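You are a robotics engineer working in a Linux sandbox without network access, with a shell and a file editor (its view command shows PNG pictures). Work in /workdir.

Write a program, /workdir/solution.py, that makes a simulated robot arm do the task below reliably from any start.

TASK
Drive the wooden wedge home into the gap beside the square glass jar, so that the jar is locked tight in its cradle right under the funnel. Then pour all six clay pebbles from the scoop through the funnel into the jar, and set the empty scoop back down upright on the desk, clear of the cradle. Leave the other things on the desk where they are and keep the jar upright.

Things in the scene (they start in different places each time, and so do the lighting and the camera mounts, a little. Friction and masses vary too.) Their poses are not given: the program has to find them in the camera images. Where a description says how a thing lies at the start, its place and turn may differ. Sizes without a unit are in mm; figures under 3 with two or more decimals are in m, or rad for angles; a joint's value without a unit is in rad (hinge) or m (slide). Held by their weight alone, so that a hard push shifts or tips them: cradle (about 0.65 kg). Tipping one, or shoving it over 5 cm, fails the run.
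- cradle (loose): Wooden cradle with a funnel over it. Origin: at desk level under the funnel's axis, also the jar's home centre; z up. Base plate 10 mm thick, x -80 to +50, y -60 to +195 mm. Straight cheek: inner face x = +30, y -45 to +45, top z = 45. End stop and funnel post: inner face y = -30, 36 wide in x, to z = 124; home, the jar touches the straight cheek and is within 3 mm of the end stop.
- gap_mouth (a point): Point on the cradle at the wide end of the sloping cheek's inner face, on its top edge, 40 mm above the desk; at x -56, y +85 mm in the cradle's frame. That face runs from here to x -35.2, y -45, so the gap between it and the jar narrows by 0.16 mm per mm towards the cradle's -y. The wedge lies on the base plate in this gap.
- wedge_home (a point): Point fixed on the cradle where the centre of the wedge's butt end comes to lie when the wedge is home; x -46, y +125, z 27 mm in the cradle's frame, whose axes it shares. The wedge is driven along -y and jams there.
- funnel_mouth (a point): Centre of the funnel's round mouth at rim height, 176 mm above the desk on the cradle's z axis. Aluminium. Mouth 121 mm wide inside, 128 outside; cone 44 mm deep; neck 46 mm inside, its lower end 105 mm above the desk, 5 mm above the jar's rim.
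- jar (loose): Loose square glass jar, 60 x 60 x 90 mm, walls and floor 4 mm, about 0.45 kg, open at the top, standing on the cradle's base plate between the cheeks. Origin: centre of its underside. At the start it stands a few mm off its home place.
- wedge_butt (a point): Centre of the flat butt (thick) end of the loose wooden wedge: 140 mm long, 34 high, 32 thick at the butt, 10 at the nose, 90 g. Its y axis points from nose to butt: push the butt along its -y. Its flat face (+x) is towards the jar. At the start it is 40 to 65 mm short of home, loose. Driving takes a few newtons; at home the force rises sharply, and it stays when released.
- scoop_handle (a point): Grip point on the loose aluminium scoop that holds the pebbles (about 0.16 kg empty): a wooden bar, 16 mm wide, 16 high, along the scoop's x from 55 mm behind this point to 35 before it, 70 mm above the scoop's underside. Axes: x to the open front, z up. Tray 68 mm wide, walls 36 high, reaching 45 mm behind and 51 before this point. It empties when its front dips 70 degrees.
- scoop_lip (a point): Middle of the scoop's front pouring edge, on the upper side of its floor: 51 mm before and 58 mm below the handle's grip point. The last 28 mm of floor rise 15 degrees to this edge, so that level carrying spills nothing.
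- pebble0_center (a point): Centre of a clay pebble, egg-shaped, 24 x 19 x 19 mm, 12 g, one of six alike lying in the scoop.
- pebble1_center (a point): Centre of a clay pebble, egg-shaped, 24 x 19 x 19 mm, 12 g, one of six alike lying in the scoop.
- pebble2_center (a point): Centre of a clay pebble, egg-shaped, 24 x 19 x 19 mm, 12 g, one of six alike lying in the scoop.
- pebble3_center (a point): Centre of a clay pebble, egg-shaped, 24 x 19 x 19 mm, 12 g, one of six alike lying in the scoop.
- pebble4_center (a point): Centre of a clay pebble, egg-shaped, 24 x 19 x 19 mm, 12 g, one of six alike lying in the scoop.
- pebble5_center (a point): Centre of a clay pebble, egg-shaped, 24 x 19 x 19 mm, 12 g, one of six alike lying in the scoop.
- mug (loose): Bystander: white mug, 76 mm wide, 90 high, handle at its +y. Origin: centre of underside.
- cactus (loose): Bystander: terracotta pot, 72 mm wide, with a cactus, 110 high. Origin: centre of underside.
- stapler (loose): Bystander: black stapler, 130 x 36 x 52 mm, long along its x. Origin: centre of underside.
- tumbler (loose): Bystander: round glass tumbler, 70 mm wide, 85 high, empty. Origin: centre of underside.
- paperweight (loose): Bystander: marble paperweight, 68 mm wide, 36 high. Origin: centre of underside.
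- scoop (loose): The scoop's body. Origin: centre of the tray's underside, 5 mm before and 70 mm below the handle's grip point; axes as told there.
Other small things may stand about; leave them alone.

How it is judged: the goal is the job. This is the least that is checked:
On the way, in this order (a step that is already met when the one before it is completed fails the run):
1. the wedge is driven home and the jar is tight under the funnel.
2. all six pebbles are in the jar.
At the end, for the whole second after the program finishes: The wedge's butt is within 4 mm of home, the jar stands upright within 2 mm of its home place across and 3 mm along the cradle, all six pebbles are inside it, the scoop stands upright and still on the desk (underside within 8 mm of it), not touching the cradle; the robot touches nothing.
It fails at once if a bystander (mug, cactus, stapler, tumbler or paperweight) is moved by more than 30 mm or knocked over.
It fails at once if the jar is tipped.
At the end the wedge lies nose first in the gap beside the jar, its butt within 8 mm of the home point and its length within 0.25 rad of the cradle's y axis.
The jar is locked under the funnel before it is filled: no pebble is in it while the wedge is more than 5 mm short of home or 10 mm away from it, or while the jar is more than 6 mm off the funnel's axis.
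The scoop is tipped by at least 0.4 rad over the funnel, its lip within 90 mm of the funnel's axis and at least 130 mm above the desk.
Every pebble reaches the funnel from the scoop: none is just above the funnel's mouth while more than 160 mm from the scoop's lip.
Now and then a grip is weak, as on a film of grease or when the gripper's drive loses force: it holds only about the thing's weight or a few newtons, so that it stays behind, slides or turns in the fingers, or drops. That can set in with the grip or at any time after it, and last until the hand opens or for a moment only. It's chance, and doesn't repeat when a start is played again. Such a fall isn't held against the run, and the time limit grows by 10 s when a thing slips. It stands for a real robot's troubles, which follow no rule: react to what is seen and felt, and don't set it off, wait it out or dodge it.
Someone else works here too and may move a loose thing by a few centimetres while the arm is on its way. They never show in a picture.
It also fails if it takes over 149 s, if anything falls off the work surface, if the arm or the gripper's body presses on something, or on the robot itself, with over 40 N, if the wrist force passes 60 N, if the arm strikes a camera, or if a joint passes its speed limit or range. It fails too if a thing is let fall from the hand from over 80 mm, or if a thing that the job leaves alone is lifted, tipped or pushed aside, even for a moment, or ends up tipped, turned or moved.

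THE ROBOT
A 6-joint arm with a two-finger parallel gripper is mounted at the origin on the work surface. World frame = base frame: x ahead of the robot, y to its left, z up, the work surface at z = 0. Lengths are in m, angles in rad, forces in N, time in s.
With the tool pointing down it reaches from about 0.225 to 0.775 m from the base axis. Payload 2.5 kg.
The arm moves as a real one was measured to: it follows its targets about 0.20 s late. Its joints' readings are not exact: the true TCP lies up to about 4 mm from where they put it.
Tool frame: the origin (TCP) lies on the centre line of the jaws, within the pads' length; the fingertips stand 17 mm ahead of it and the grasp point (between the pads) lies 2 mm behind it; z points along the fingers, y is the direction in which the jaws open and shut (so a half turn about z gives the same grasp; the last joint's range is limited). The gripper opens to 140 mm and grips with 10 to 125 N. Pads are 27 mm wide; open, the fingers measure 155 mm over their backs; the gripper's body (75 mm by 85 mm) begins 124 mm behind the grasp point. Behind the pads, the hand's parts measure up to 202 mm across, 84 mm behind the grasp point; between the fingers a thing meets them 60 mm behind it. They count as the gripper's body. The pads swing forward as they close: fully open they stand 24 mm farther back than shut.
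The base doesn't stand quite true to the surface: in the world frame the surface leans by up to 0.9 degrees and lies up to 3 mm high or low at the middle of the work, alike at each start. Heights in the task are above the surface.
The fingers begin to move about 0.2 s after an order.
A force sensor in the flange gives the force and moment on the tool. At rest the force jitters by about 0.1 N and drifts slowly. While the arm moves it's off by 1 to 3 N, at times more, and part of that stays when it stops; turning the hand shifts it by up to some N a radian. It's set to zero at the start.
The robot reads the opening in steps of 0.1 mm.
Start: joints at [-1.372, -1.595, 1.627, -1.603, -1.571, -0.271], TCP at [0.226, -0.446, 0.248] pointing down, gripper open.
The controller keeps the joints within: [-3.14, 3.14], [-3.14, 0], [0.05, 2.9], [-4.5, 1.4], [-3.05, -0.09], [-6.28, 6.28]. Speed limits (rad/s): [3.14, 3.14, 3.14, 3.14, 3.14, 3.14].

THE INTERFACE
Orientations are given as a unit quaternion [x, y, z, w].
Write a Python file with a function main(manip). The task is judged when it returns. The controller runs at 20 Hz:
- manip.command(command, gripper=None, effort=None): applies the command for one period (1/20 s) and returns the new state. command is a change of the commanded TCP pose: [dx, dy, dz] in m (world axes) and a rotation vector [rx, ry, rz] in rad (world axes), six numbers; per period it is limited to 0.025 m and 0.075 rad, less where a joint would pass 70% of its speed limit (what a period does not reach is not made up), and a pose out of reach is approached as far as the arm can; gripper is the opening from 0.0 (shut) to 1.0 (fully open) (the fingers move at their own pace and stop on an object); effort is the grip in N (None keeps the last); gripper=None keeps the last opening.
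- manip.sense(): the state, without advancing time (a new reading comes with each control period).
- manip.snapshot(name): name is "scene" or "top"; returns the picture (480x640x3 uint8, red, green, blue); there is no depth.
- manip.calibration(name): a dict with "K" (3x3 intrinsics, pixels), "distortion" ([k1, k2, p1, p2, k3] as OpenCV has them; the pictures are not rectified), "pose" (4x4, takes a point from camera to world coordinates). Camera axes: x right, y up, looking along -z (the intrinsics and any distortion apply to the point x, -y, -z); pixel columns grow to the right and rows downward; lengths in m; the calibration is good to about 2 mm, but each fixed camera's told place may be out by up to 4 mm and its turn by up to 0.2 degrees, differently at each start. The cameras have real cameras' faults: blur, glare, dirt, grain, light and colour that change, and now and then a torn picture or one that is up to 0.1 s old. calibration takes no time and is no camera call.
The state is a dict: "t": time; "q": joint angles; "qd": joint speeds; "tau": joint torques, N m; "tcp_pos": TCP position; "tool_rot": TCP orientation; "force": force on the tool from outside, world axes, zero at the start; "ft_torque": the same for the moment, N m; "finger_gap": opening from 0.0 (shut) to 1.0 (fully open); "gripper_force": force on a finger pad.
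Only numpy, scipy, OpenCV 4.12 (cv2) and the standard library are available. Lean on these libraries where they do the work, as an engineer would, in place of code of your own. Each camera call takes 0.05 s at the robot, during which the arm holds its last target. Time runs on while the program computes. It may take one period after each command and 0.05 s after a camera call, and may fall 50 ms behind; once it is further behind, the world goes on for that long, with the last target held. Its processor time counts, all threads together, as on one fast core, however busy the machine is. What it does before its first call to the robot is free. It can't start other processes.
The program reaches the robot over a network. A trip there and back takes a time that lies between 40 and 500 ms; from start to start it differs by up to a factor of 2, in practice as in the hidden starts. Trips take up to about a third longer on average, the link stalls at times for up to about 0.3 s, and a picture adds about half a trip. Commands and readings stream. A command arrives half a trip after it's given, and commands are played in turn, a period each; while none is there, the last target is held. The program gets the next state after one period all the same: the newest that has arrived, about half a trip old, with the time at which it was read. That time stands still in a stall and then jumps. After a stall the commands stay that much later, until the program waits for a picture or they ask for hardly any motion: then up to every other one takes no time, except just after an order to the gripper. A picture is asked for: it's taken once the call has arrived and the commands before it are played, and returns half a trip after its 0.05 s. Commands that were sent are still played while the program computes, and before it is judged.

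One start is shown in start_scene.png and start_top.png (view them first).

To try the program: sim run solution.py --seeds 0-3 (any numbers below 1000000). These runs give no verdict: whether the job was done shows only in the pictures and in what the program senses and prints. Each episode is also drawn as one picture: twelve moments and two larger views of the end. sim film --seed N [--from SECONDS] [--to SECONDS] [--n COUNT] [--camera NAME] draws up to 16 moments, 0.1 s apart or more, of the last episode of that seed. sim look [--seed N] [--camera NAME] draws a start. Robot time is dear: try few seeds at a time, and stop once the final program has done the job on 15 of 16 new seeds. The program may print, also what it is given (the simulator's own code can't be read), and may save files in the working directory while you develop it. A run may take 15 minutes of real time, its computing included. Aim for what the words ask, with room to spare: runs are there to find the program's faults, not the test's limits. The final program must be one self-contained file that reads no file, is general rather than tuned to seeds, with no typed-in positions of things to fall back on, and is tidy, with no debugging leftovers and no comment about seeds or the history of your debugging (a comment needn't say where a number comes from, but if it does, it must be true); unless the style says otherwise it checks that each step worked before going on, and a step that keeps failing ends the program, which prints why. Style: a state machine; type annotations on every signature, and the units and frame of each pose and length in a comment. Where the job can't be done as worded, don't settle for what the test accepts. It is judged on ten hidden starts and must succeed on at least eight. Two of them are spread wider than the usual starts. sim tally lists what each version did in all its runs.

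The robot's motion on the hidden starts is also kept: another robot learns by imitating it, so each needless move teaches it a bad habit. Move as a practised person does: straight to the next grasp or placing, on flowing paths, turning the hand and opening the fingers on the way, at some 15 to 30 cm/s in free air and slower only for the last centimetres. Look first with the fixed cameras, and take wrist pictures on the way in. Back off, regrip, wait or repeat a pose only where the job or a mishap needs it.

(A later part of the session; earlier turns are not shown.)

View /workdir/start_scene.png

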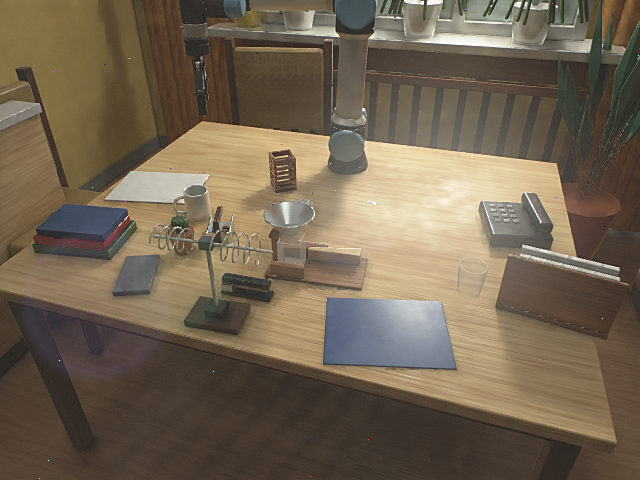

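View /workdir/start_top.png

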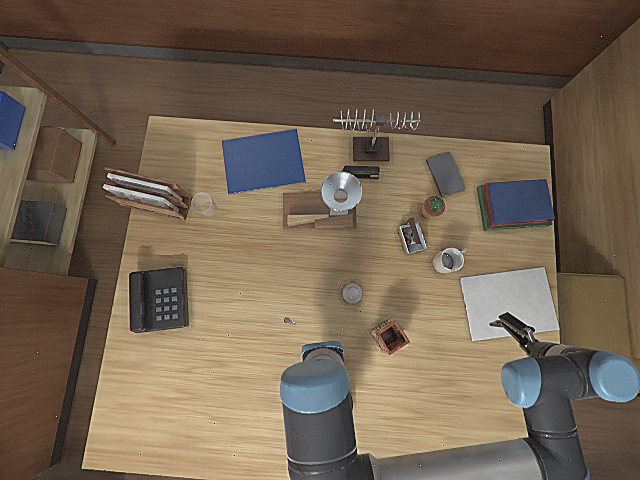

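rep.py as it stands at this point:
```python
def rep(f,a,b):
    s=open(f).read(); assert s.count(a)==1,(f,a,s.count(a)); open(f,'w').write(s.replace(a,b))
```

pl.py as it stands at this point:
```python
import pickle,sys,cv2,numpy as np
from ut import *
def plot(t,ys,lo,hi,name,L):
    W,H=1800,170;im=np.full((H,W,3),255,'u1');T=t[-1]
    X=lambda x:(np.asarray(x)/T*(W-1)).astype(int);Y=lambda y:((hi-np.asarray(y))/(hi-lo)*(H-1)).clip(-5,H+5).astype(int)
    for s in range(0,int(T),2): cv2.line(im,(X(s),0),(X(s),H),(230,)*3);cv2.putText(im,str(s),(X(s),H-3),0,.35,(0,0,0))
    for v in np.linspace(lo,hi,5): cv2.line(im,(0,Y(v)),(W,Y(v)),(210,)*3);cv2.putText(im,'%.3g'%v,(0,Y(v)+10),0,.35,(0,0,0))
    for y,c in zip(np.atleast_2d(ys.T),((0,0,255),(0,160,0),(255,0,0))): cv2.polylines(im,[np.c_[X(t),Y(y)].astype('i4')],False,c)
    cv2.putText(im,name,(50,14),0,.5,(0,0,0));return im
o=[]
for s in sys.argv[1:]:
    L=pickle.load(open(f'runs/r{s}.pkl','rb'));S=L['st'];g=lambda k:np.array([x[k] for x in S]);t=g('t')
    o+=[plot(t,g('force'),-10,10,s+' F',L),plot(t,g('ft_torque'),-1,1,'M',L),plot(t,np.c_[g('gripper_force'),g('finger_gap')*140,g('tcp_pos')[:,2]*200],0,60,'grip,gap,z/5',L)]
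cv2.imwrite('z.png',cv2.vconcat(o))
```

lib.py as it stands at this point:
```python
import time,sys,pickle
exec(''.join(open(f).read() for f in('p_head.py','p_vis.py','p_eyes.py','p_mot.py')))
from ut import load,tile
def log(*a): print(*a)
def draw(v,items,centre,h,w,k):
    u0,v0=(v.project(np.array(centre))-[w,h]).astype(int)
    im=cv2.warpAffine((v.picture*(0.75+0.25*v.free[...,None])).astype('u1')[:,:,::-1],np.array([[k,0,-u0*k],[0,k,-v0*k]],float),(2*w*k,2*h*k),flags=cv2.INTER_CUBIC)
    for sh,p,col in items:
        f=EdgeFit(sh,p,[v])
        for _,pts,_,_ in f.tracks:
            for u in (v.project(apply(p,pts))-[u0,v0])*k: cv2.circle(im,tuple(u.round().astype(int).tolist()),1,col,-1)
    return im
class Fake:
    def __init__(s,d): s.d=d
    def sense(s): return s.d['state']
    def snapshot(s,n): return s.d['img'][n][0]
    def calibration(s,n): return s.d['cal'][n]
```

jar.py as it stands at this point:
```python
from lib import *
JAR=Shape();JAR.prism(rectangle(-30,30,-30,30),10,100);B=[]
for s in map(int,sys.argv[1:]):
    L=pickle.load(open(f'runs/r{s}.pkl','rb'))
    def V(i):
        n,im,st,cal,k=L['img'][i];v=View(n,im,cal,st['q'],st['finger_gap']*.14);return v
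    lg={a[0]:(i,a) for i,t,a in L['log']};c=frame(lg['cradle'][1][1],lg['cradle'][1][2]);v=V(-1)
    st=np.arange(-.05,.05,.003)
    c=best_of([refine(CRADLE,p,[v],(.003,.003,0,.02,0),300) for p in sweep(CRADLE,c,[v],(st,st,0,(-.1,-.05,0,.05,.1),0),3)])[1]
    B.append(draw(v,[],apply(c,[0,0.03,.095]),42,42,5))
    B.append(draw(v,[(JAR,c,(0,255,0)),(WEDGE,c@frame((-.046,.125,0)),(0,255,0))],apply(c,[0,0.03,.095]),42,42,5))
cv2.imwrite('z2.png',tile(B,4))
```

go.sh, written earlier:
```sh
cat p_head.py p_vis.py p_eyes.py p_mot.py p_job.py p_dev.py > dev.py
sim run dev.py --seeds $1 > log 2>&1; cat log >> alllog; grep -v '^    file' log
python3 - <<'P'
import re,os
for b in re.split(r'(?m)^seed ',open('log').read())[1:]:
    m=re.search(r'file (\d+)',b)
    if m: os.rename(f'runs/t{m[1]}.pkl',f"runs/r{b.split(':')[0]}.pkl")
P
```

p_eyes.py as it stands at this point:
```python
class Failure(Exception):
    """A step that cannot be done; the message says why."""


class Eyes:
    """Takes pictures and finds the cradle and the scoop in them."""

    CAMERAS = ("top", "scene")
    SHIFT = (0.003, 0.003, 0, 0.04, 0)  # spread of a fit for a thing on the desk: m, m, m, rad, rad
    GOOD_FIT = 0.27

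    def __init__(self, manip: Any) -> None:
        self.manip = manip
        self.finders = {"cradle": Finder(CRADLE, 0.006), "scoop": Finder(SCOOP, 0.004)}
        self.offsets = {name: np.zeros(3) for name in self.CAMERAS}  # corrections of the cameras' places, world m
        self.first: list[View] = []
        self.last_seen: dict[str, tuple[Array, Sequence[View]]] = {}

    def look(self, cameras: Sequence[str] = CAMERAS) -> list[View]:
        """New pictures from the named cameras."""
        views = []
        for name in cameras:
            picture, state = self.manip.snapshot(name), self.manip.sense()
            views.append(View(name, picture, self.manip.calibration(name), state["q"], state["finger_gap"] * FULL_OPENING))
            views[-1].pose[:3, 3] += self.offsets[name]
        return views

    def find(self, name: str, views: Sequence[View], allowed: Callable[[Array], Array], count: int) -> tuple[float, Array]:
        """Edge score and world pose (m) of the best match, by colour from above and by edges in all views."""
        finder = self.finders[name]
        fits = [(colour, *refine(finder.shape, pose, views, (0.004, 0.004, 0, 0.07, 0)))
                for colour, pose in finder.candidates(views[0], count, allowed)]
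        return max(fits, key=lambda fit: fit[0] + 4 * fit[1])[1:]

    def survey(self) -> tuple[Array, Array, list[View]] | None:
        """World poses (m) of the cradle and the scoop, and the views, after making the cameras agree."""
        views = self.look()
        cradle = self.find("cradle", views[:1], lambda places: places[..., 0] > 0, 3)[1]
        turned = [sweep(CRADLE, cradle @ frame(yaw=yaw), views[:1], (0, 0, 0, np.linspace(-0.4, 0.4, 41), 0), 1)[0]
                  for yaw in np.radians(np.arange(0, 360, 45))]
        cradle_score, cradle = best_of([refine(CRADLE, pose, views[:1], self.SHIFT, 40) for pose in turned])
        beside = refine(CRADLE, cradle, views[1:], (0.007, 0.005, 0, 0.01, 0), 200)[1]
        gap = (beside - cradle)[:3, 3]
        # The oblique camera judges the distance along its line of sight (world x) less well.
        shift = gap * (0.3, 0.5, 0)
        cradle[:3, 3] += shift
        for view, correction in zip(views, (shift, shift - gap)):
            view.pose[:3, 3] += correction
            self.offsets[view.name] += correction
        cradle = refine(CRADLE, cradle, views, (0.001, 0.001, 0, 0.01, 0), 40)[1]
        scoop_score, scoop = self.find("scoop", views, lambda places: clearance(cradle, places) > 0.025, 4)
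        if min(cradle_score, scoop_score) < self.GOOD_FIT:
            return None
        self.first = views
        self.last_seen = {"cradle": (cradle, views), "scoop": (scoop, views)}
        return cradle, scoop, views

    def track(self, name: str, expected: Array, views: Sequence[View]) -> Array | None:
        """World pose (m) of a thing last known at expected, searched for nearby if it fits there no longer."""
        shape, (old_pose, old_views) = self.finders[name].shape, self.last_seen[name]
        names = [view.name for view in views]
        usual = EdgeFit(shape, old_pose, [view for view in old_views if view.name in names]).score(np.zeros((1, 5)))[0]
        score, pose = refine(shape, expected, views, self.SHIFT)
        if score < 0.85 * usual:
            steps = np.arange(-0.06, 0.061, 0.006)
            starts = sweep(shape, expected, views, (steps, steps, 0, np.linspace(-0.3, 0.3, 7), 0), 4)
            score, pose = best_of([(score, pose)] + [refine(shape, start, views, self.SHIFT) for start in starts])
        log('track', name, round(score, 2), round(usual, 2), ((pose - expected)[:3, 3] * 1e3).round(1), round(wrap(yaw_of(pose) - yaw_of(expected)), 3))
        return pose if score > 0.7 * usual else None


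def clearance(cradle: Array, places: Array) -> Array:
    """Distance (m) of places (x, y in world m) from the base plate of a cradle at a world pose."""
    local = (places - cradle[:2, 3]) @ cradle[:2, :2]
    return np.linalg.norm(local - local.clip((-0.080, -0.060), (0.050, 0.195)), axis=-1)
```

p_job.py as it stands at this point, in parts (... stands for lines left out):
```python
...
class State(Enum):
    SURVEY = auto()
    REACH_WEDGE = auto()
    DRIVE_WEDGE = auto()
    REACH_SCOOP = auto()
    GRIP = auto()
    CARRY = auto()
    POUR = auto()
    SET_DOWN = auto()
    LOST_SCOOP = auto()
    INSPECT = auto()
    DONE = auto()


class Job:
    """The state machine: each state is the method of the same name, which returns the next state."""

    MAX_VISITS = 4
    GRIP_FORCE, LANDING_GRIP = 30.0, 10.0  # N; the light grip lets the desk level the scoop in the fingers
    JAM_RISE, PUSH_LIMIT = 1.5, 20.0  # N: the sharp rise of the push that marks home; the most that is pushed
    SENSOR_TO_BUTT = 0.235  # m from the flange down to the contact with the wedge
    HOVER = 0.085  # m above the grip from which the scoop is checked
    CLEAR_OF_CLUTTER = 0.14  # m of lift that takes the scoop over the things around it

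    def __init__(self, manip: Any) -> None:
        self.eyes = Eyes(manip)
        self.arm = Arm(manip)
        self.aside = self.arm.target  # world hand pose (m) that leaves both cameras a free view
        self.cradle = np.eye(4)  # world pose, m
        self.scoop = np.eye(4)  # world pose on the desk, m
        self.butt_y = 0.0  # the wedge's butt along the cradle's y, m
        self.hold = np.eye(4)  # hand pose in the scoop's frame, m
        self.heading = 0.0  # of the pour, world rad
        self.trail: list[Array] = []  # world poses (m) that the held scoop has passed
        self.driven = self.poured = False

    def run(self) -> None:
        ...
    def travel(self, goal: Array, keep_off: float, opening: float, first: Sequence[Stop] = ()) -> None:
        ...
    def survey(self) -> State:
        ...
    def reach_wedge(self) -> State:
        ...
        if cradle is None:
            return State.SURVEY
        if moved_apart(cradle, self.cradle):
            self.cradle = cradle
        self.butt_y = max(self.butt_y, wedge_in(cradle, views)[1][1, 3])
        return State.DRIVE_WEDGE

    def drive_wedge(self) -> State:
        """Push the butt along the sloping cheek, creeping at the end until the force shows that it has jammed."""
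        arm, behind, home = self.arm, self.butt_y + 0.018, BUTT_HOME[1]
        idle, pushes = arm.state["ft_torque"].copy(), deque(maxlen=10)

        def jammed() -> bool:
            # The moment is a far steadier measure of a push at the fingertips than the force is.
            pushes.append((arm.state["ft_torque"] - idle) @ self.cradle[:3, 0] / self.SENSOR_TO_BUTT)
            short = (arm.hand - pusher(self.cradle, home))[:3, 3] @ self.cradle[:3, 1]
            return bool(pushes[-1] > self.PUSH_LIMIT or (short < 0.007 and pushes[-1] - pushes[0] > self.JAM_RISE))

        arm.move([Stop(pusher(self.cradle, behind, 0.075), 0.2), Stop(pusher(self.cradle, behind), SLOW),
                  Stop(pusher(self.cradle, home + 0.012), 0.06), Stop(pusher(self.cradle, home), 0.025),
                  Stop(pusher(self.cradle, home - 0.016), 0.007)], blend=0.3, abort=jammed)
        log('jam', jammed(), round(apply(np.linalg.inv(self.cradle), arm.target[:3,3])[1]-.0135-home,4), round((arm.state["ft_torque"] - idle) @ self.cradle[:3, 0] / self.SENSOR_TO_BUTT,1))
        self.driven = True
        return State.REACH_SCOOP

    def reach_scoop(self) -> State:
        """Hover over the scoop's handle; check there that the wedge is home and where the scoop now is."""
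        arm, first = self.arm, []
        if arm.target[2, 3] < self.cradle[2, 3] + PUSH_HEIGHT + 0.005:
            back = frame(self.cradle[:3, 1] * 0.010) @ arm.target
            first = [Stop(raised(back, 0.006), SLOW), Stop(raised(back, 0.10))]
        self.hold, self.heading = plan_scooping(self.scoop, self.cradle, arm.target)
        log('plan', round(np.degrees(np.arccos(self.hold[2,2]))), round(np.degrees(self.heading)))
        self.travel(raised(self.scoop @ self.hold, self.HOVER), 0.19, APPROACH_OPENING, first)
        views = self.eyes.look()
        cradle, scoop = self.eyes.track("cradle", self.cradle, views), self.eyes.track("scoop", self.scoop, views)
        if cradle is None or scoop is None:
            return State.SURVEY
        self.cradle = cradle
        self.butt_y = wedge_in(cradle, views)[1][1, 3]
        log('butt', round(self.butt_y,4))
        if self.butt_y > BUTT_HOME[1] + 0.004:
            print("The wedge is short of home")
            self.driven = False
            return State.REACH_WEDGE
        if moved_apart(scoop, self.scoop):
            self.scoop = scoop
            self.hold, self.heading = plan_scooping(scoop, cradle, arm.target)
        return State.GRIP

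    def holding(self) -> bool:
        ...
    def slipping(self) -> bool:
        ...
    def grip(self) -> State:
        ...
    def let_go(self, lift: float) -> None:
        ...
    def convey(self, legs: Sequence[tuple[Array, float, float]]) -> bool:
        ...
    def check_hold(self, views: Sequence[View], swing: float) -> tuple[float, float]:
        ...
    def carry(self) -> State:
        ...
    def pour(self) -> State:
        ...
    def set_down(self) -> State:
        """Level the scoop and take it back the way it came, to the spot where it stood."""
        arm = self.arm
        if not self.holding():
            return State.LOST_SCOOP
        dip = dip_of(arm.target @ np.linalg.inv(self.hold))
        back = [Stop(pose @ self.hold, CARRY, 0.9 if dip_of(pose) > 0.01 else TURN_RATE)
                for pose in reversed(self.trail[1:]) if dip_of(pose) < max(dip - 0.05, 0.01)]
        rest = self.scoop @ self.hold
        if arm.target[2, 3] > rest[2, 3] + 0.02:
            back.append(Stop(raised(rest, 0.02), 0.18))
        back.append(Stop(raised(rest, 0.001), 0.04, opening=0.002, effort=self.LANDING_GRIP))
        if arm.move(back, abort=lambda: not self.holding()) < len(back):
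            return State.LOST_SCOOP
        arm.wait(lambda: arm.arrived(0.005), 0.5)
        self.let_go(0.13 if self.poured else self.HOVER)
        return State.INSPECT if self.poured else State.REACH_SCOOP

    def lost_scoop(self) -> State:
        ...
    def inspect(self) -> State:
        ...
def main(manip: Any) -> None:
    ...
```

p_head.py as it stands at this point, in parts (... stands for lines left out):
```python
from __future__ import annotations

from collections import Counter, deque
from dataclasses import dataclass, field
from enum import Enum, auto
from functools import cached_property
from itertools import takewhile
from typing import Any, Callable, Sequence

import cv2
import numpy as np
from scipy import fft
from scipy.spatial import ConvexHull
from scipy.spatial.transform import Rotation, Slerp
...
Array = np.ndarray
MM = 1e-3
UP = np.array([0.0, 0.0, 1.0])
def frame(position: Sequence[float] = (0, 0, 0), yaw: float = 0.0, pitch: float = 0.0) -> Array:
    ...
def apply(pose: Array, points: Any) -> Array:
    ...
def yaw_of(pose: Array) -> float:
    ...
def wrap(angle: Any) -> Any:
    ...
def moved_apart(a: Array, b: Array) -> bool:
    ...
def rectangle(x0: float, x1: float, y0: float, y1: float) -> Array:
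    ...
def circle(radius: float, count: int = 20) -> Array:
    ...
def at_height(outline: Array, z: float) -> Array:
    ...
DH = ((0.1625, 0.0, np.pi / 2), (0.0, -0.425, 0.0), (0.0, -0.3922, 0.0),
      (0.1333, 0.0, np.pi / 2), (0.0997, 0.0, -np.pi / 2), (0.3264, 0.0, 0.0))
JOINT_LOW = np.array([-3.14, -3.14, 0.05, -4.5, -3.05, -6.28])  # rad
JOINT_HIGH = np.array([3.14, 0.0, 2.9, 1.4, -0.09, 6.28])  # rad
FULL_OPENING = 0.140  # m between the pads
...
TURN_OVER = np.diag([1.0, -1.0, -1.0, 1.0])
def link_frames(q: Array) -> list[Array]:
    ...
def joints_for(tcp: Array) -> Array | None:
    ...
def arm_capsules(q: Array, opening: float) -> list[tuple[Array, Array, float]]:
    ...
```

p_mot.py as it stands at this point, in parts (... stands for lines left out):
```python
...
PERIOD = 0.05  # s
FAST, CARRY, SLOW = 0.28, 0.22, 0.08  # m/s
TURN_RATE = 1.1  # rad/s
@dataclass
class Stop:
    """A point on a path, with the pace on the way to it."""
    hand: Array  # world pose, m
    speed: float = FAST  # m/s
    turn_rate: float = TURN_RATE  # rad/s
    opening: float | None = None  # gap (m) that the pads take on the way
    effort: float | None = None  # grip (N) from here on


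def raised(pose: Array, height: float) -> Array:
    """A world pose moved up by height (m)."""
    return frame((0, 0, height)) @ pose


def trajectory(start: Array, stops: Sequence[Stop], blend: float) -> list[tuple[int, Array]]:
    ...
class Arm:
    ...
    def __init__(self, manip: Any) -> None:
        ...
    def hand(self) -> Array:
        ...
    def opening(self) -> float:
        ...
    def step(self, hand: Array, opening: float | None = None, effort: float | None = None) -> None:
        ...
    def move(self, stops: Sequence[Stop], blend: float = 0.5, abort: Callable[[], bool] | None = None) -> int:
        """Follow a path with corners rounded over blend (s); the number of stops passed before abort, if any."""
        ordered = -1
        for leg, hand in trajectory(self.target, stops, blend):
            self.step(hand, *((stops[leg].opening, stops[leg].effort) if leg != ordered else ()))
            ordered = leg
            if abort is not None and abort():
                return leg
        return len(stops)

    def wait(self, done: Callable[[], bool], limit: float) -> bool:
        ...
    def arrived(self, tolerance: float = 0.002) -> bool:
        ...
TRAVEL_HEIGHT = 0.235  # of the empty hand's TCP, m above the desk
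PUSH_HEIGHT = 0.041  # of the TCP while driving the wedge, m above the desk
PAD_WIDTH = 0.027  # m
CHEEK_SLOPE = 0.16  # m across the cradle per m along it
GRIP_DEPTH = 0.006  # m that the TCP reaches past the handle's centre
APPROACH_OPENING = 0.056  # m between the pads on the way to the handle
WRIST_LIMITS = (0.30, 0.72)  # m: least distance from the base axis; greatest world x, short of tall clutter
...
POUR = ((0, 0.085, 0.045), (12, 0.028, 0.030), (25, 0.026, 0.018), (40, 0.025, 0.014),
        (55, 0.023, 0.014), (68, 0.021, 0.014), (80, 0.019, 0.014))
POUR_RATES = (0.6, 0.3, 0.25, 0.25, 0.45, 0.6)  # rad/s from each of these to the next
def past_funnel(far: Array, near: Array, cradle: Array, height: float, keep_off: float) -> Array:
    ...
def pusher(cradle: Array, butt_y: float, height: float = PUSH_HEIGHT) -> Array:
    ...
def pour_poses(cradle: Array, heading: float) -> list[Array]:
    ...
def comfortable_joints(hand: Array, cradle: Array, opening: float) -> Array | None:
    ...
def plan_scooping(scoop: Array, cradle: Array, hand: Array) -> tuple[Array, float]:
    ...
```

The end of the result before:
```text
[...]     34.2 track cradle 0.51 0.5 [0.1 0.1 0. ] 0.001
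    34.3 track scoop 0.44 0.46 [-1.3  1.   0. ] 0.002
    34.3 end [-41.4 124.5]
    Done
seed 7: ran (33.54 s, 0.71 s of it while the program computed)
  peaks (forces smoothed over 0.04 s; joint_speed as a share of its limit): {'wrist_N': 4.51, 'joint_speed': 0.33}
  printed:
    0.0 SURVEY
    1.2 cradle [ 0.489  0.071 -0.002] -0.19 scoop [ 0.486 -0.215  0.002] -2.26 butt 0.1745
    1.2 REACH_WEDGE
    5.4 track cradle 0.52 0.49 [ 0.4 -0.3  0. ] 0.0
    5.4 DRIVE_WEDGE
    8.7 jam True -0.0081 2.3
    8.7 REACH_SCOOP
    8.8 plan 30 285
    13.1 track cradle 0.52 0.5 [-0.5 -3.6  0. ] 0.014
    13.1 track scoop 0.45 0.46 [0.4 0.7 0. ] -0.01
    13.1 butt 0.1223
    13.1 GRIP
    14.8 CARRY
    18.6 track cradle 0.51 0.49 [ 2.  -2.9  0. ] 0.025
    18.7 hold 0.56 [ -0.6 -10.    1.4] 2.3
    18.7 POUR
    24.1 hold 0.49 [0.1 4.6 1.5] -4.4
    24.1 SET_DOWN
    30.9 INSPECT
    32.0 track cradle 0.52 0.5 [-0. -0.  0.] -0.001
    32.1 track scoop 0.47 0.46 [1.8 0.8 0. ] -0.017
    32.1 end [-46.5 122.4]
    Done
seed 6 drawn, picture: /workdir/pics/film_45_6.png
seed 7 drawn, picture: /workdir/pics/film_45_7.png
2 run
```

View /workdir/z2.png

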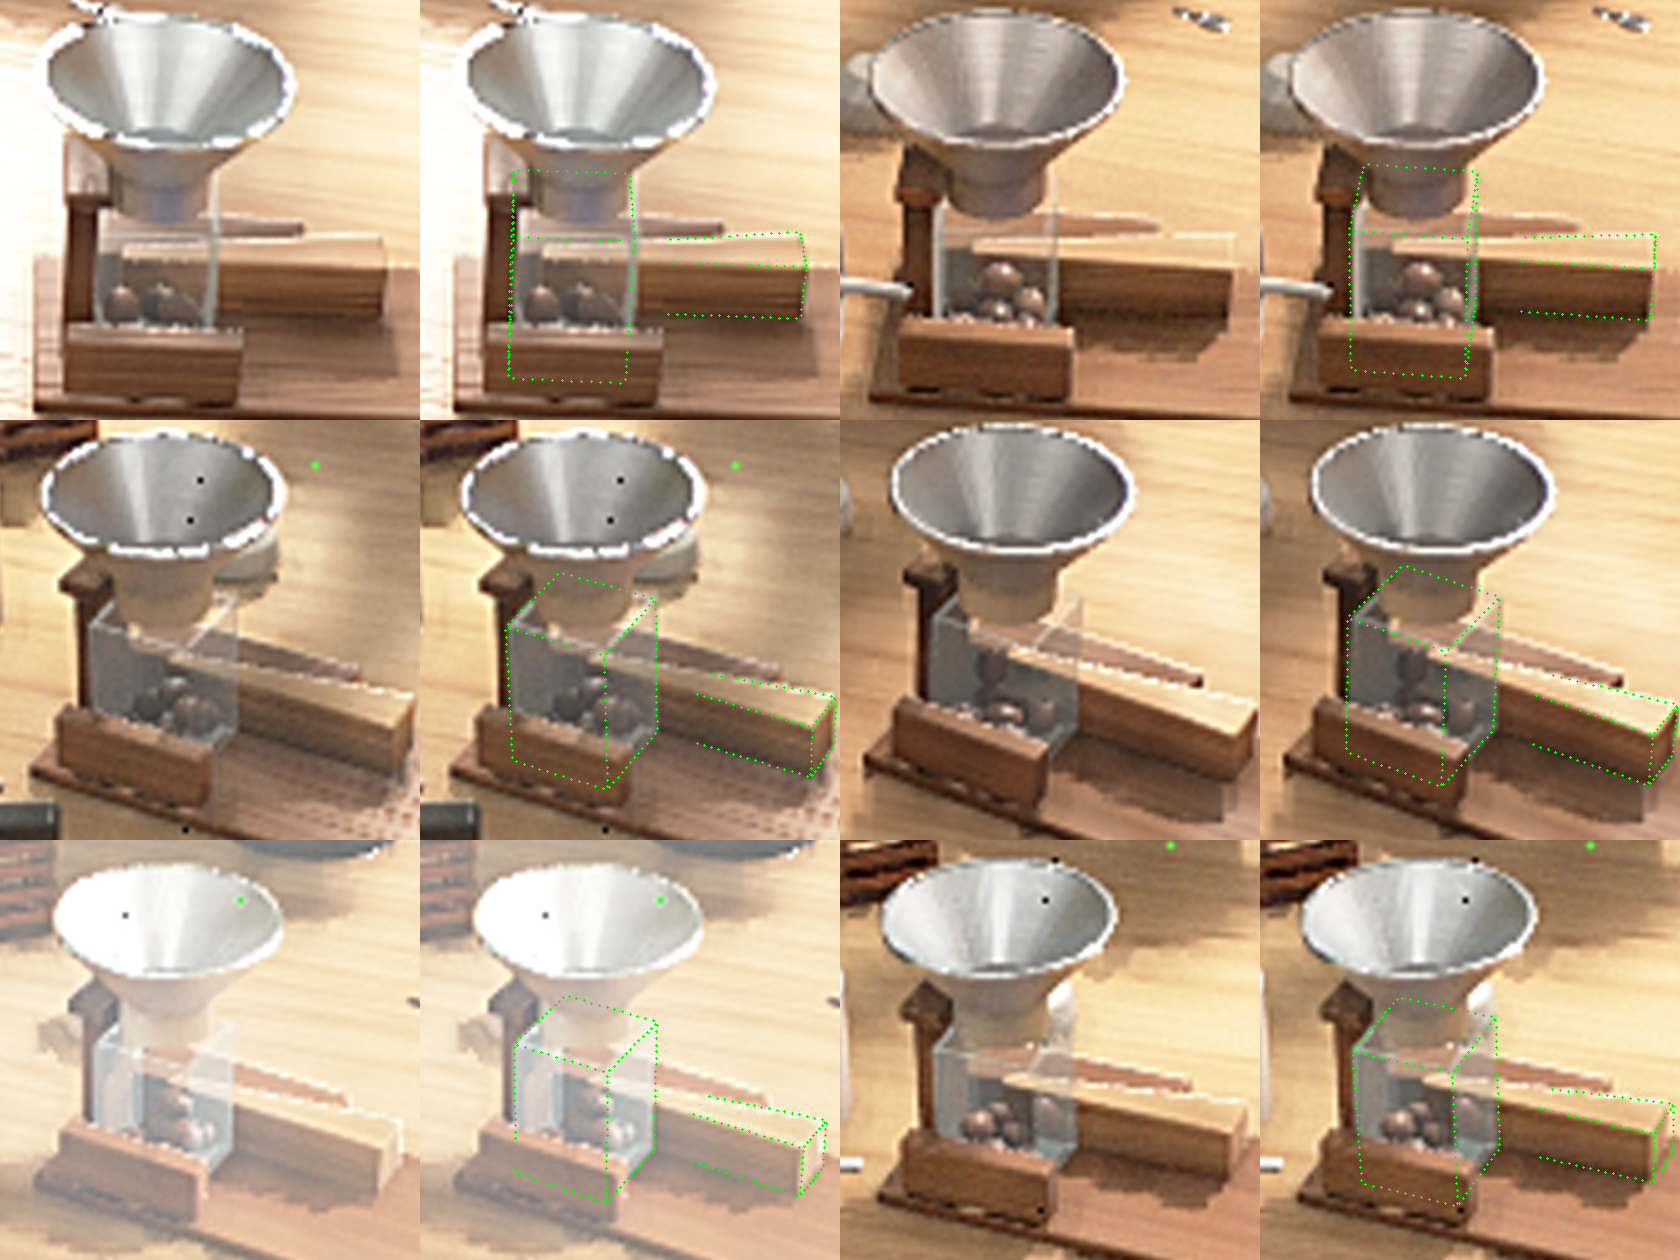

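```bash
cd /workdir; python3 - <<'E'
from rep import rep
rep('p_eyes.py',"        score, pose = refine(shape, expected, views, self.SHIFT)\n","        score, pose = refine(shape, expected, views, self.SHIFT, 200)\n")
E
sed -i "s/grep -v '^    file' log/grep -Ev '^    file|drawn|^  printed' log/" go.sh; bash go.sh 14-21 | grep -Ev ' (SURVEY|REACH_WEDGE|DRIVE_WEDGE|GRIP|POUR)$'; python3 pl.py 6 7
```

```text
seed 14: ran (31.98 s, 1.1 s of it while the program computed)
  peaks (forces smoothed over 0.04 s; joint_speed as a share of its limit): {'wrist_N': 5.07, 'joint_speed': 0.37}
    1.4 cradle [ 0.479  0.211 -0.004] 0.21 scoop [ 0.502 -0.135  0.001] 2.15 butt 0.1777
    5.8 track cradle 0.54 0.53 [0.6 0.4 0. ] 0.007
    8.4 jam False -0.0023 2.7
    8.4 REACH_SCOOP
    8.4 plan 30 105
    12.8 track cradle 0.53 0.53 [-0.1 -0.3  0. ] 0.008
    12.8 track scoop 0.5 0.46 [-3.  -0.2  0. ] -0.023
    12.8 butt 0.1286
    14.5 CARRY
    17.6 track cradle 0.52 0.53 [ 0.7 -0.6  0. ] 0.005
    17.7 hold 0.58 [ 1.9 -3.6  2. ] -0.3
    23.2 hold 0.6 [-0.2  1.1  3.7] -4.6
    23.2 SET_DOWN
    29.2 INSPECT
    30.4 track cradle 0.53 0.53 [0.1 0.2 0. ] 0.001
    30.4 track scoop 0.52 0.46 [2.9 1.  0. ] -0.0
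    30.5 end [-49.2 128.4]
    Done
seed 15: ran (38.65 s, 0.99 s of it while the program computed)
  peaks (forces smoothed over 0.04 s; joint_speed as a share of its limit): {'wrist_N': 3.39, 'joint_speed': 0.32}
    1.8 cradle [ 0.558  0.084 -0.002] -0.27 scoop [ 0.414 -0.267  0.003] -1.7 butt 0.1856
    6.3 track cradle 0.48 0.48 [ 0.1 -0.4  0. ] -0.002
    10.4 jam True -0.012 2.8
    10.4 REACH_SCOOP
    10.5 plan 30 300
    15.5 track cradle 0.5 0.51 [ 0.6 -5.4  0. ] 0.013
    15.5 track scoop 0.42 0.44 [-3.6 -0.3  0. ] -0.04
    15.5 butt 0.1239
    17.5 CARRY
    21.8 track cradle 0.48 0.48 [-3.2 -2.3  0. ] -0.019
    21.9 hold 0.53 [  3.1 -11.6   2.4] 1.7
    27.6 hold 0.49 [ 2.2  6.5 -4. ] -3.2
    27.6 SET_DOWN
    35.1 INSPECT
    37.1 track cradle 0.5 0.51 [0.  0.2 0. ] -0.0
    37.1 track scoop 0.43 0.44 [-1.2  1.   0. ] -0.055
    37.1 end [-43.8 123.6]
    Done
seed 16: ran (33.75 s, 0.97 s of it while the program computed)
  peaks (forces smoothed over 0.04 s; joint_speed as a share of its limit): {'wrist_N': 6.49, 'joint_speed': 0.36}
    1.5 cradle [ 0.609  0.01  -0.001] -0.1 scoop [ 0.57  -0.143  0.001] 0.1 butt 0.1835
    5.6 track cradle 0.48 0.48 [0.9 1.2 0. ] -0.004
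    9.6 jam True -0.0118 5.9
    9.6 REACH_SCOOP
    9.7 plan 15 75
    13.9 track cradle 0.5 0.5 [ 1.2 -5.6  0. ] 0.043
    13.9 track scoop 0.41 0.42 [0.1 3.  0. ] 0.015
    14.0 butt 0.1217
    15.8 CARRY
    19.0 track cradle 0.48 0.48 [-0.3  0.2  0. ] -0.01
    19.0 hold 0.54 [-1.   1.6  1.4] -0.3
    24.6 hold 0.45 [0.1 3.2 6.6] -4.8
    24.6 SET_DOWN
    30.9 INSPECT
    32.2 track cradle 0.5 0.5 [ 0.  -0.2  0. ] 0.004
    32.2 track scoop 0.43 0.42 [-4.9  4.8  0. ] -0.013
    32.2 end [-44. 128.]
    Done
seed 17: ran (30.82 s, 1.02 s of it while the program computed)
  peaks (forces smoothed over 0.04 s; joint_speed as a share of its limit): {'wrist_N': 4.69, 'joint_speed': 0.29}
    1.2 cradle [ 0.591 -0.024 -0.001] -0.08 scoop [ 0.439 -0.235  0.003] 1.07 butt 0.1701
    5.1 track cradle 0.44 0.46 [ 0.1 -0.6  0. ] 0.002
    8.6 jam True -0.0095 3.8
    8.6 REACH_SCOOP
    8.7 plan 30 75
    12.6 track cradle 0.5 0.49 [ 0.9 -3.8  0. ] 0.018
    12.7 track scoop 0.44 0.43 [1.1 1.  0. ] 0.002
    12.7 butt 0.124
    14.3 CARRY
    16.9 track cradle 0.47 0.46 [-0.2  0.3  0. ] 0.003
    17.0 hold 0.47 [-3.4 -1.3  2.6] -1.2
    22.4 hold 0.48 [-2.2  3.1  4.7] -2.7
    22.4 SET_DOWN
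    28.2 INSPECT
    29.3 track cradle 0.5 0.49 [-0.2  0.4  0. ] -0.001
    29.3 track scoop 0.43 0.43 [ 0.1 -0.4  0. ] 0.009
    29.3 end [-45.8 123.7]
    Done
seed 18: ran (36.77 s, 0.79 s of it while the program computed)
  peaks (forces smoothed over 0.04 s; joint_speed as a share of its limit): {'wrist_N': 7.77, 'joint_speed': 0.33}
    1.3 cradle [ 0.506  0.175 -0.004] -0.26 scoop [ 0.476 -0.27   0.003] -2.57 butt 0.1713
    5.9 track cradle 0.49 0.5 [0. 1. 0.] -0.018
    9.9 jam True -0.0123 4.1
    9.9 REACH_SCOOP
    9.9 plan 30 300
    14.7 track cradle 0.51 0.51 [-0.7 -4.6  0. ] 0.029
    14.7 track scoop 0.46 0.47 [0.9 1.8 0. ] -0.014
    14.7 butt 0.1245
    16.5 CARRY
    20.9 track cradle 0.48 0.5 [0.2 1.5 0. ] -0.018
    21.0 hold 0.5 [  3.5 -10.6  -1.7] 2.6
    26.4 hold 0.43 [-3.9  6.2 -8.1] -7.1
    26.4 SET_DOWN
    34.0 INSPECT
    35.2 track cradle 0.51 0.51 [0.  0.1 0. ] 0.001
    35.2 track scoop 0.44 0.47 [2.2 7.  0. ] -0.002
    35.3 end [-47.9 124.5]
    Done
seed 19: ran (40.7 s, 1.0 s of it while the program computed)
  peaks (forces smoothed over 0.04 s; joint_speed as a share of its limit): {'wrist_N': 3.06, 'joint_speed': 0.34}
    1.8 cradle [ 0.496  0.257 -0.005] -0.29 scoop [ 0.538 -0.395  0.005] 1.18 butt 0.1823
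    7.0 track cradle 0.49 0.47 [-1.1 -2.3  0. ] 0.025
    11.2 jam True -0.0119 2.9
    11.2 REACH_SCOOP
    11.2 plan 15 120
    17.2 track cradle 0.5 0.49 [-0.7 -5.7  0. ] 0.046
    17.2 track scoop 0.47 0.46 [0.4 0.1 0. ] 0.002
    17.2 butt 0.1247
    19.1 CARRY
    23.7 track cradle 0.49 0.47 [-1. -2.  0.] -0.0
    23.9 hold 0.6 [ 2.6 -5.1  2.4] -1.1
    29.6 hold 0.5 [ 0.5 -2.8  3.4] -2.1
    29.6 SET_DOWN
    37.5 INSPECT
    39.1 track cradle 0.5 0.49 [-0.1  0.1  0. ] 0.001
    39.2 track scoop 0.47 0.46 [ 1.2 -1.3  0. ] -0.014
    39.2 end [-47.  123.8]
    Done
seed 20: ran (36.13 s, 1.0 s of it while the program computed)
  peaks (forces smoothed over 0.04 s; joint_speed as a share of its limit): {'wrist_N': 3.4, 'joint_speed': 0.32}
    1.4 cradle [ 0.531  0.23  -0.004] 0.01 scoop [ 0.616 -0.269  0.003] 1.77 butt 0.1747
    6.3 track cradle 0.51 0.53 [-4.3 -0.9  0. ] -0.023
    9.4 jam True -0.0059 2.3
    9.4 REACH_SCOOP
    9.5 plan 30 120
    14.7 track cradle 0.52 0.52 [ 5.4 -2.6  0. ] 0.04
    14.7 track scoop 0.45 0.44 [0.7 0.4 0. ] 0.013
    14.7 butt 0.1221
    16.5 CARRY
    20.3 track cradle 0.54 0.53 [-3.9 -1.7  0. ] -0.023
    20.4 hold 0.62 [-0.4 -4.5  3.6] 0.4
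    26.1 hold 0.5 [ 2.3 -2.8  0.8] -2.7
    26.1 SET_DOWN
    33.1 INSPECT
    34.6 track cradle 0.53 0.52 [3.9 1.7 0. ] 0.022
    34.6 track scoop 0.44 0.44 [ 0.9 -1.4  0. ] -0.045
    34.6 end [-49.4 122. ]
    Done
seed 21: ran (34.4 s, 0.97 s of it while the program computed)
  peaks (forces smoothed over 0.04 s; joint_speed as a share of its limit): {'wrist_N': 3.2, 'joint_speed': 0.33}
    1.3 cradle [ 0.51   0.107 -0.003] -0.26 scoop [ 0.532 -0.217  0.002] -2.17 butt 0.1804
    5.5 track cradle 0.49 0.47 [-0.1  0.5  0. ] 0.002
    9.3 jam True -0.0102 2.7
    9.3 REACH_SCOOP
    9.4 plan 30 285
    13.6 track cradle 0.5 0.51 [-0.4 -3.   0. ] 0.014
    13.6 track scoop 0.4 0.42 [-3.4 -1.3  0. ] -0.019
    13.6 butt 0.1234
    15.3 CARRY
    19.2 track cradle 0.48 0.47 [ 0.1 -2.5  0. ] 0.012
    19.3 hold 0.52 [ 2.4 -8.  -1.1] 1.0
    24.7 hold 0.48 [-0.1  5.4 -1.7] -3.5
    24.7 SET_DOWN
    31.8 INSPECT
    32.9 track cradle 0.5 0.51 [-0.1 -0.3  0. ] 0.001
    32.9 track scoop 0.42 0.42 [-1.1  1.3  0. ] -0.045
    32.9 end [-44.9 123.6]
    Done
8 run
```

```bash
cd /workdir; cat > prof.py <<'E'
from lib import *
np.set_printoptions(suppress=True,linewidth=250)
for s in sys.argv[1:]:
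    L=pickle.load(open(f'runs/r{s}.pkl','rb'));S=L['st'];lg={a[0]:(i,a) for i,t,a in L['log'][::-1]}
    c=frame(lg['cradle'][1][1],lg['cradle'][1][2]);i0=lg['DRIVE_WEDGE'][0];m0=S[i0]['ft_torque']
    R=np.array([[(apply(np.linalg.inv(c),x['tcp_pos'])[1]-.1385)*1e3,(x['ft_torque']-m0)@c[:3,0]/.235,-(x['ft_torque']-m0)@c[:3,1]/.235] for x in S[i0+20:lg['jam'][0]+16]])
    R=R[:R[:,0].argmin()+1]
    g=np.r_[40:10:-5,10:-12:-1.]
    if s==sys.argv[1]: print('  ',' '.join('%4d'%x for x in g))
    for k in(1,2): print(s,' '.join('%4.1f'%x for x in np.interp(-g,-R[:,0],R[:,k],right=np.nan)))
    print('   grip at end',[round(x['gripper_force']) for x in S[-60:-14:3]])
E
python3 prof.py 14 15 16 17 18 19 20 21; python3 jar.py 14 16 18 20
```

View /workdir/z2.png

```text
     40   35   30   25   20   15   10    9    8    7    6    5    4    3    2    1    0   -1   -2   -3   -4   -5   -6   -7   -8   -9  -10  -11
14  0.5  0.5  0.6  0.6  1.8  2.3  2.6  2.7  2.8  2.8  2.9  2.9  2.9  2.9  2.9  2.9  2.9  2.8  nan  nan  nan  nan  nan  nan  nan  nan  nan  nan
14 -0.1 -0.1 -0.1 -0.0  1.4  1.6  1.9  1.9  2.0  2.0  2.0  2.1  2.1  2.1  2.1  2.2  2.2  2.2  nan  nan  nan  nan  nan  nan  nan  nan  nan  nan
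   grip at end [30, 30, 30, 30, 30, 30, 30, 30, 30, 30, 30, 30, 30, 30, 0, 0]
15  0.4  0.4  0.3  0.5  1.3  1.5  1.4  1.3  1.2  1.1  1.0  0.9  0.9  0.9  0.8  0.8  0.9  0.9  0.9  1.1  1.1  1.4  3.6  3.9  3.9  4.0  3.9  3.2
15 -0.0 -0.1 -0.0  0.1  1.2  1.3  1.3  1.2  1.2  1.1  1.0  0.9  0.9  0.9  0.8  0.8  0.8  0.8  0.8  1.2  1.1  1.4 -0.4 -0.8 -0.8 -0.8 -0.7 -0.3
   grip at end [31, 31, 31, 31, 31, 31, 31, 31, 31, 31, 31, 31, 31, 31, 0, 0]
16  0.5  0.6  0.6  2.4  2.5  2.6  2.8  2.8  2.8  2.8  3.1  3.2  3.4  3.3  3.4  3.3  3.4  3.5  3.5  3.6  3.6  3.7  3.8  6.4  6.6  6.7  6.7  nan
16 -0.0 -0.0  0.0  1.8  1.8  1.9  2.1  2.1  2.0  1.8  2.1  2.2  2.3  2.4  2.6  2.2  2.2  2.2  2.2  2.3  2.3  2.3  2.2 -0.3 -0.9 -1.0 -1.0  nan
   grip at end [32, 32, 32, 32, 32, 32, 32, 32, 32, 32, 32, 32, 32, 0, 0, 0]
17  0.6  0.3  0.7  1.7  1.8  2.2  1.0  1.0  1.0  0.9  0.9  0.9  0.9  0.8  0.8  1.0  1.4  1.6  1.4  1.6  3.3  4.3  4.4  4.5  nan  nan  nan  nan
17 -0.1  0.0  0.3  1.4  1.7  1.9  1.0  1.0  1.0  0.9  0.8  0.9  0.9  0.9  0.9  1.0  1.4  1.5  1.2  1.5  0.4 -0.6 -0.8 -0.8  nan  nan  nan  nan
   grip at end [30, 30, 30, 30, 30, 30, 30, 30, 30, 30, 30, 30, 30, 30, 0, 0]
18  0.0  0.5  0.5  1.6  2.0  2.0  2.2  2.3  2.4  2.5  2.5  2.5  2.5  2.7  2.8  2.8  2.9  2.9  2.9  3.0  3.0  2.9  2.5  2.7  3.6  5.0  5.2  5.2
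18  0.1  0.0  0.1  0.9  1.6  1.7  1.8  1.9  1.9  1.9  2.0  1.8  1.8  2.1  2.1  2.2  2.2  2.1  2.1  2.2  2.2  2.1  2.0  2.1  1.5 -0.2 -0.7 -0.7
   grip at end [31, 31, 31, 31, 31, 31, 31, 31, 31, 31, 31, 31, 32, 0, 0, 0]
19  0.5  0.5  0.4  1.5  1.8  2.0  2.0  2.1  2.1  2.0  1.0  1.2  1.1  1.1  1.0  0.9  0.9  0.9  0.9  1.5  1.3  1.6  1.4  2.5  4.0  4.1  4.2  4.2
19 -0.0  0.0  0.0  1.1  1.4  1.7  1.6  1.6  1.7  1.6  0.8  0.9  0.8  0.8  0.8  0.8  0.8  0.8  0.8  1.3  1.1  1.5  1.2  0.8 -0.5 -0.7 -0.7 -0.8
   grip at end [32, 32, 32, 32, 32, 32, 32, 32, 32, 32, 32, 32, 32, 32, 0, 0]
20  0.4  0.4  1.2  1.6  1.4  0.6  0.8  0.8  0.8  0.7  0.7  0.7  0.8  1.3  1.2  1.1  1.3  3.2  3.9  3.9  4.0  nan  nan  nan  nan  nan  nan  nan
20  0.0  0.0  1.0  1.4  1.4  0.7  0.7  0.7  0.7  0.7  0.7  0.7  0.8  1.0  1.2  1.1  1.3  0.1 -0.4 -0.6 -0.6  nan  nan  nan  nan  nan  nan  nan
   grip at end [30, 30, 30, 30, 30, 30, 30, 30, 30, 30, 30, 30, 30, 30, 0, 0]
21  0.3  0.3  0.2  0.2  1.2  1.0  0.7  0.6  0.6  0.6  0.6  0.6  0.6  0.5  0.6  0.9  0.9  1.0  1.1  0.8  1.0  1.1  2.9  3.3  3.3  3.3  nan  nan
21 -0.1 -0.0 -0.1 -0.1  1.1  1.0  0.6  0.6  0.6  0.6  0.6  0.6  0.6  0.5  0.6  0.9  1.0  1.1  1.0  0.8  0.9  1.1  0.1 -0.6 -0.6 -0.6  nan  nan
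   grip at end [32, 32, 32, 32, 32, 32, 32, 32, 32, 32, 32, 32, 32, 32, 0, 0]
```

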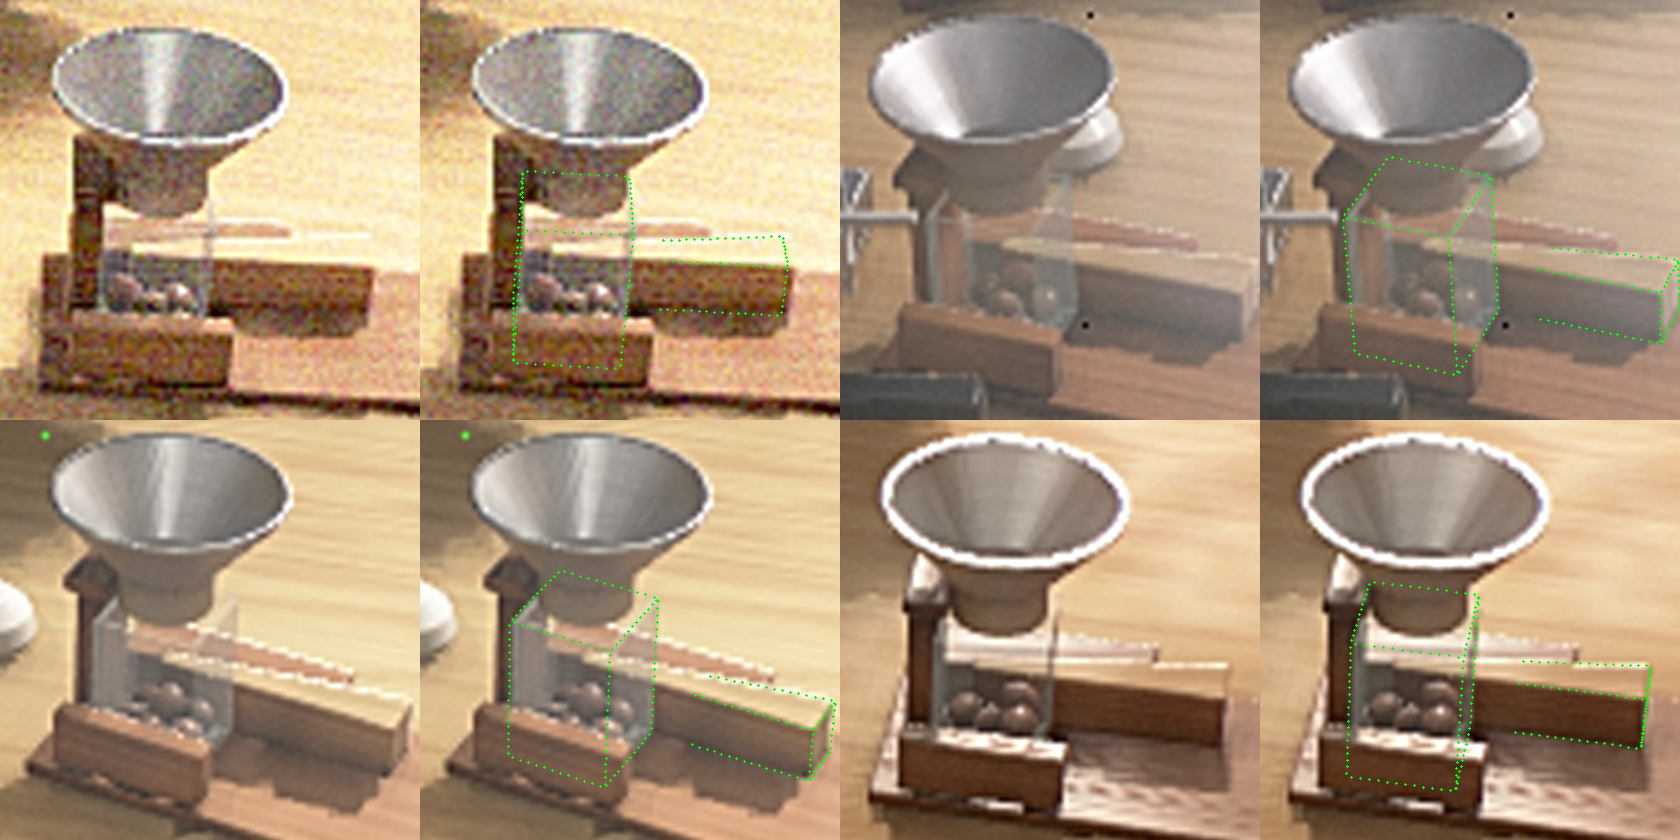

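```bash
cd /workdir; python3 - <<'E'
from rep import rep
s=open('p_job.py').read();a=s.index("    def drive_wedge");b=s.index("    def reach_scoop")
s=s[:a]+'''    def drive_wedge(self) -> State:
        """Push the butt along the sloping cheek, creeping at the end until the force shows that it has jammed."""
        arm, behind, home = self.arm, self.butt_y + 0.018, BUTT_HOME[1]
        idle, loads = arm.state["ft_torque"].copy(), []

        def jammed() -> bool:
            # The moment is a far steadier measure of a load at the fingertips than the force is.
            # Shifting the jar raises push and sideways drag alike; at home only the push rises.
            push, drag = (arm.state["ft_torque"] - idle) @ self.cradle[:3, :2] * (1, -1) / self.SENSOR_TO_BUTT
            if (arm.hand - pusher(self.cradle, home))[:3, 3] @ self.cradle[:3, 1] < 0.012:
                loads.append(push - drag)
            return bool(push > self.PUSH_LIMIT or (len(loads) > 3 and min(loads[-2:]) - np.median(loads) > self.JAM_RISE))

        stops = [Stop(pusher(self.cradle, behind, 0.075), 0.2), Stop(pusher(self.cradle, behind), SLOW),
                 Stop(pusher(self.cradle, home + 0.012), 0.06), Stop(pusher(self.cradle, home - 0.002), 0.025),
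                 Stop(pusher(self.cradle, home - 0.020), 0.007)]
        self.jam_felt = arm.move(stops, blend=0.3, abort=jammed) < len(stops)
        log('jam', self.jam_felt, round(apply(np.linalg.inv(self.cradle), arm.target[:3,3])[1]-.0135-home,4), round(loads[-1],1))
        self.driven = True
        return State.REACH_SCOOP

'''+s[b:]
open('p_job.py','w').write(s)
rep('p_job.py',"JAM_RISE, PUSH_LIMIT = 1.5,","JAM_RISE, PUSH_LIMIT = 2.0,")
rep('p_job.py',"self.driven = self.poured = False","self.driven = self.jam_felt = self.poured = False")
rep('p_job.py',"BUTT_HOME[1] + 0.004:","BUTT_HOME[1] + (0.006 if self.jam_felt else 0.002):")
rep('p_job.py',"GRIP_FORCE, LANDING_GRIP = 30.0, 10.0  # N; the light grip lets the desk level the scoop in the fingers","GRIP_FORCE = 18.0  # N; light enough for the handle to give way if the scoop meets the desk early")
rep('p_job.py',", opening=0.002, effort=self.LANDING_GRIP","")
rep('p_head.py',"Counter, deque","Counter")
rep('p_mot.py',"    effort: float | None = None  # grip (N) from here on\n","")
rep('p_mot.py',"*((stops[leg].opening, stops[leg].effort) if leg != ordered else ())","stops[leg].opening if leg != ordered else None")
E
cat > tt.py <<'E'
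from lib import *
import lib
lib.log=lambda *a:None
rng=np.random.default_rng(1);tot=Counter();T=[]
for s in range(6,22):
    L=pickle.load(open(f'runs/r{s}.pkl','rb'))
    e=Eyes(Fake(load(s)));c,sc,V0=e.survey()
    def V(i):
        n,im,st,cal,k=L['img'][i];v=View(n,im,cal,st['q'],st['finger_gap']*.14);v.pose[:3,3]+=e.offsets[n];return v
    out=[]
    for name,true,vs in(('cradle',c,[V(2)]),('scoop',sc,[V(3),V(4)])):
        for k in range(6):
            a=rng.uniform(0,7);r=rng.uniform(.01,.05);ex=on_desk(true[:2,3]+r*np.array([np.cos(a),np.sin(a)]),yaw_of(true)+rng.uniform(-.25,.25))
            t=time.process_time();p=e.track(name,ex,vs);T.append(time.process_time()-t)
            if p is None: out.append('None');tot[name,'none']+=1;continue
            d=np.linalg.norm((p-true)[:2,3])*1e3;y=abs(wrap(yaw_of(p)-yaw_of(true)))
            ok=d<7 and y<.1;tot[name,ok]+=1;out.append('%d%s'%(d,'' if ok else '!%.2f'%y))
    print(s,out,[EdgeFit(SCOOP,sc,[v]).pieces for v in (V0[0],*vs)])
print(tot,np.mean(T))
E
OMP_NUM_THREADS=1 python3 tt.py
```

```text
6 ['0', '0', '0', '0', '0', '2', '2', '0', '2', '7!0.13', '2', '1'] [57, 35, 75]
7 ['3', '2', '5', '3', '1', '3', '3', '6', '6', '5', '7!0.01', '5'] [57, 3, 80]
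8 ['0', '0', '0', '1', '0', '0', '4', '10!0.01', '2', '3', '4', '2'] [61, 12, 83]
9 ['5', '0', '2', '0', '0', '0', '5', '1', '0', '1', '1', '6!0.21'] [65, 23, 72]
10 ['0', '1', '1', '4', '0', '2', '1', '1', '1', '2', '9!0.00', '0'] [60, 36, 75]
11 ['0', '0', '0', '1', '1', '0', '8!0.01', '5', '5', '4', '2', '4'] [59, 13, 76]
12 ['4', '0', '0', '3', '2', '0', '2', '2', '2', '2', '2', '2'] [60, 0, 92]
13 ['0', '1', '0', '1', '1', '1', '0', '15!0.29', '0', '0', '16!0.31', '0'] [56, 36, 80]
14 ['1', '2', '0', '1', '0', '0', '2', '2', '4', '3', '0', '3'] [62, 32, 79]
15 ['1', '0', '1', '7!0.02', '2', '2', '3', '0', '4', '2', '3', '3'] [58, 3, 77]
16 ['0', '0', '0', '0', '1', '3', '3', '2', '2', '9!0.23', '3', '2'] [59, 7, 79]
17 ['14!0.03', '2', '5', '0', '2', '0', '8!0.08', '0', '1', '5!0.12', '0', '6'] [60, 38, 77]
18 ['0', '0', '0', '3', '1', '0', '2', '4', '3', '3', '4', '4'] [57, 13, 93]
19 ['2', '2', '3', '2', '2', '7!0.09', '4', '0', '13!0.05', '0', '0', '3'] [74, 51, 77]
20 ['4', '3', '4', '4', '4', '4', '9!0.05', '0', '0', '0', '0', '3!0.18'] [65, 47, 77]
21 ['0', '2', '0', '0', '0', '7!0.02', '7!0.29', '4', '4', '28!0.14', '2', '2'] [57, 14, 81]
Counter({('cradle', True): 92, ('scoop', True): 80, ('scoop', np.False_): 16, ('cradle', np.False_): 4}) 0.1521339826666666
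```

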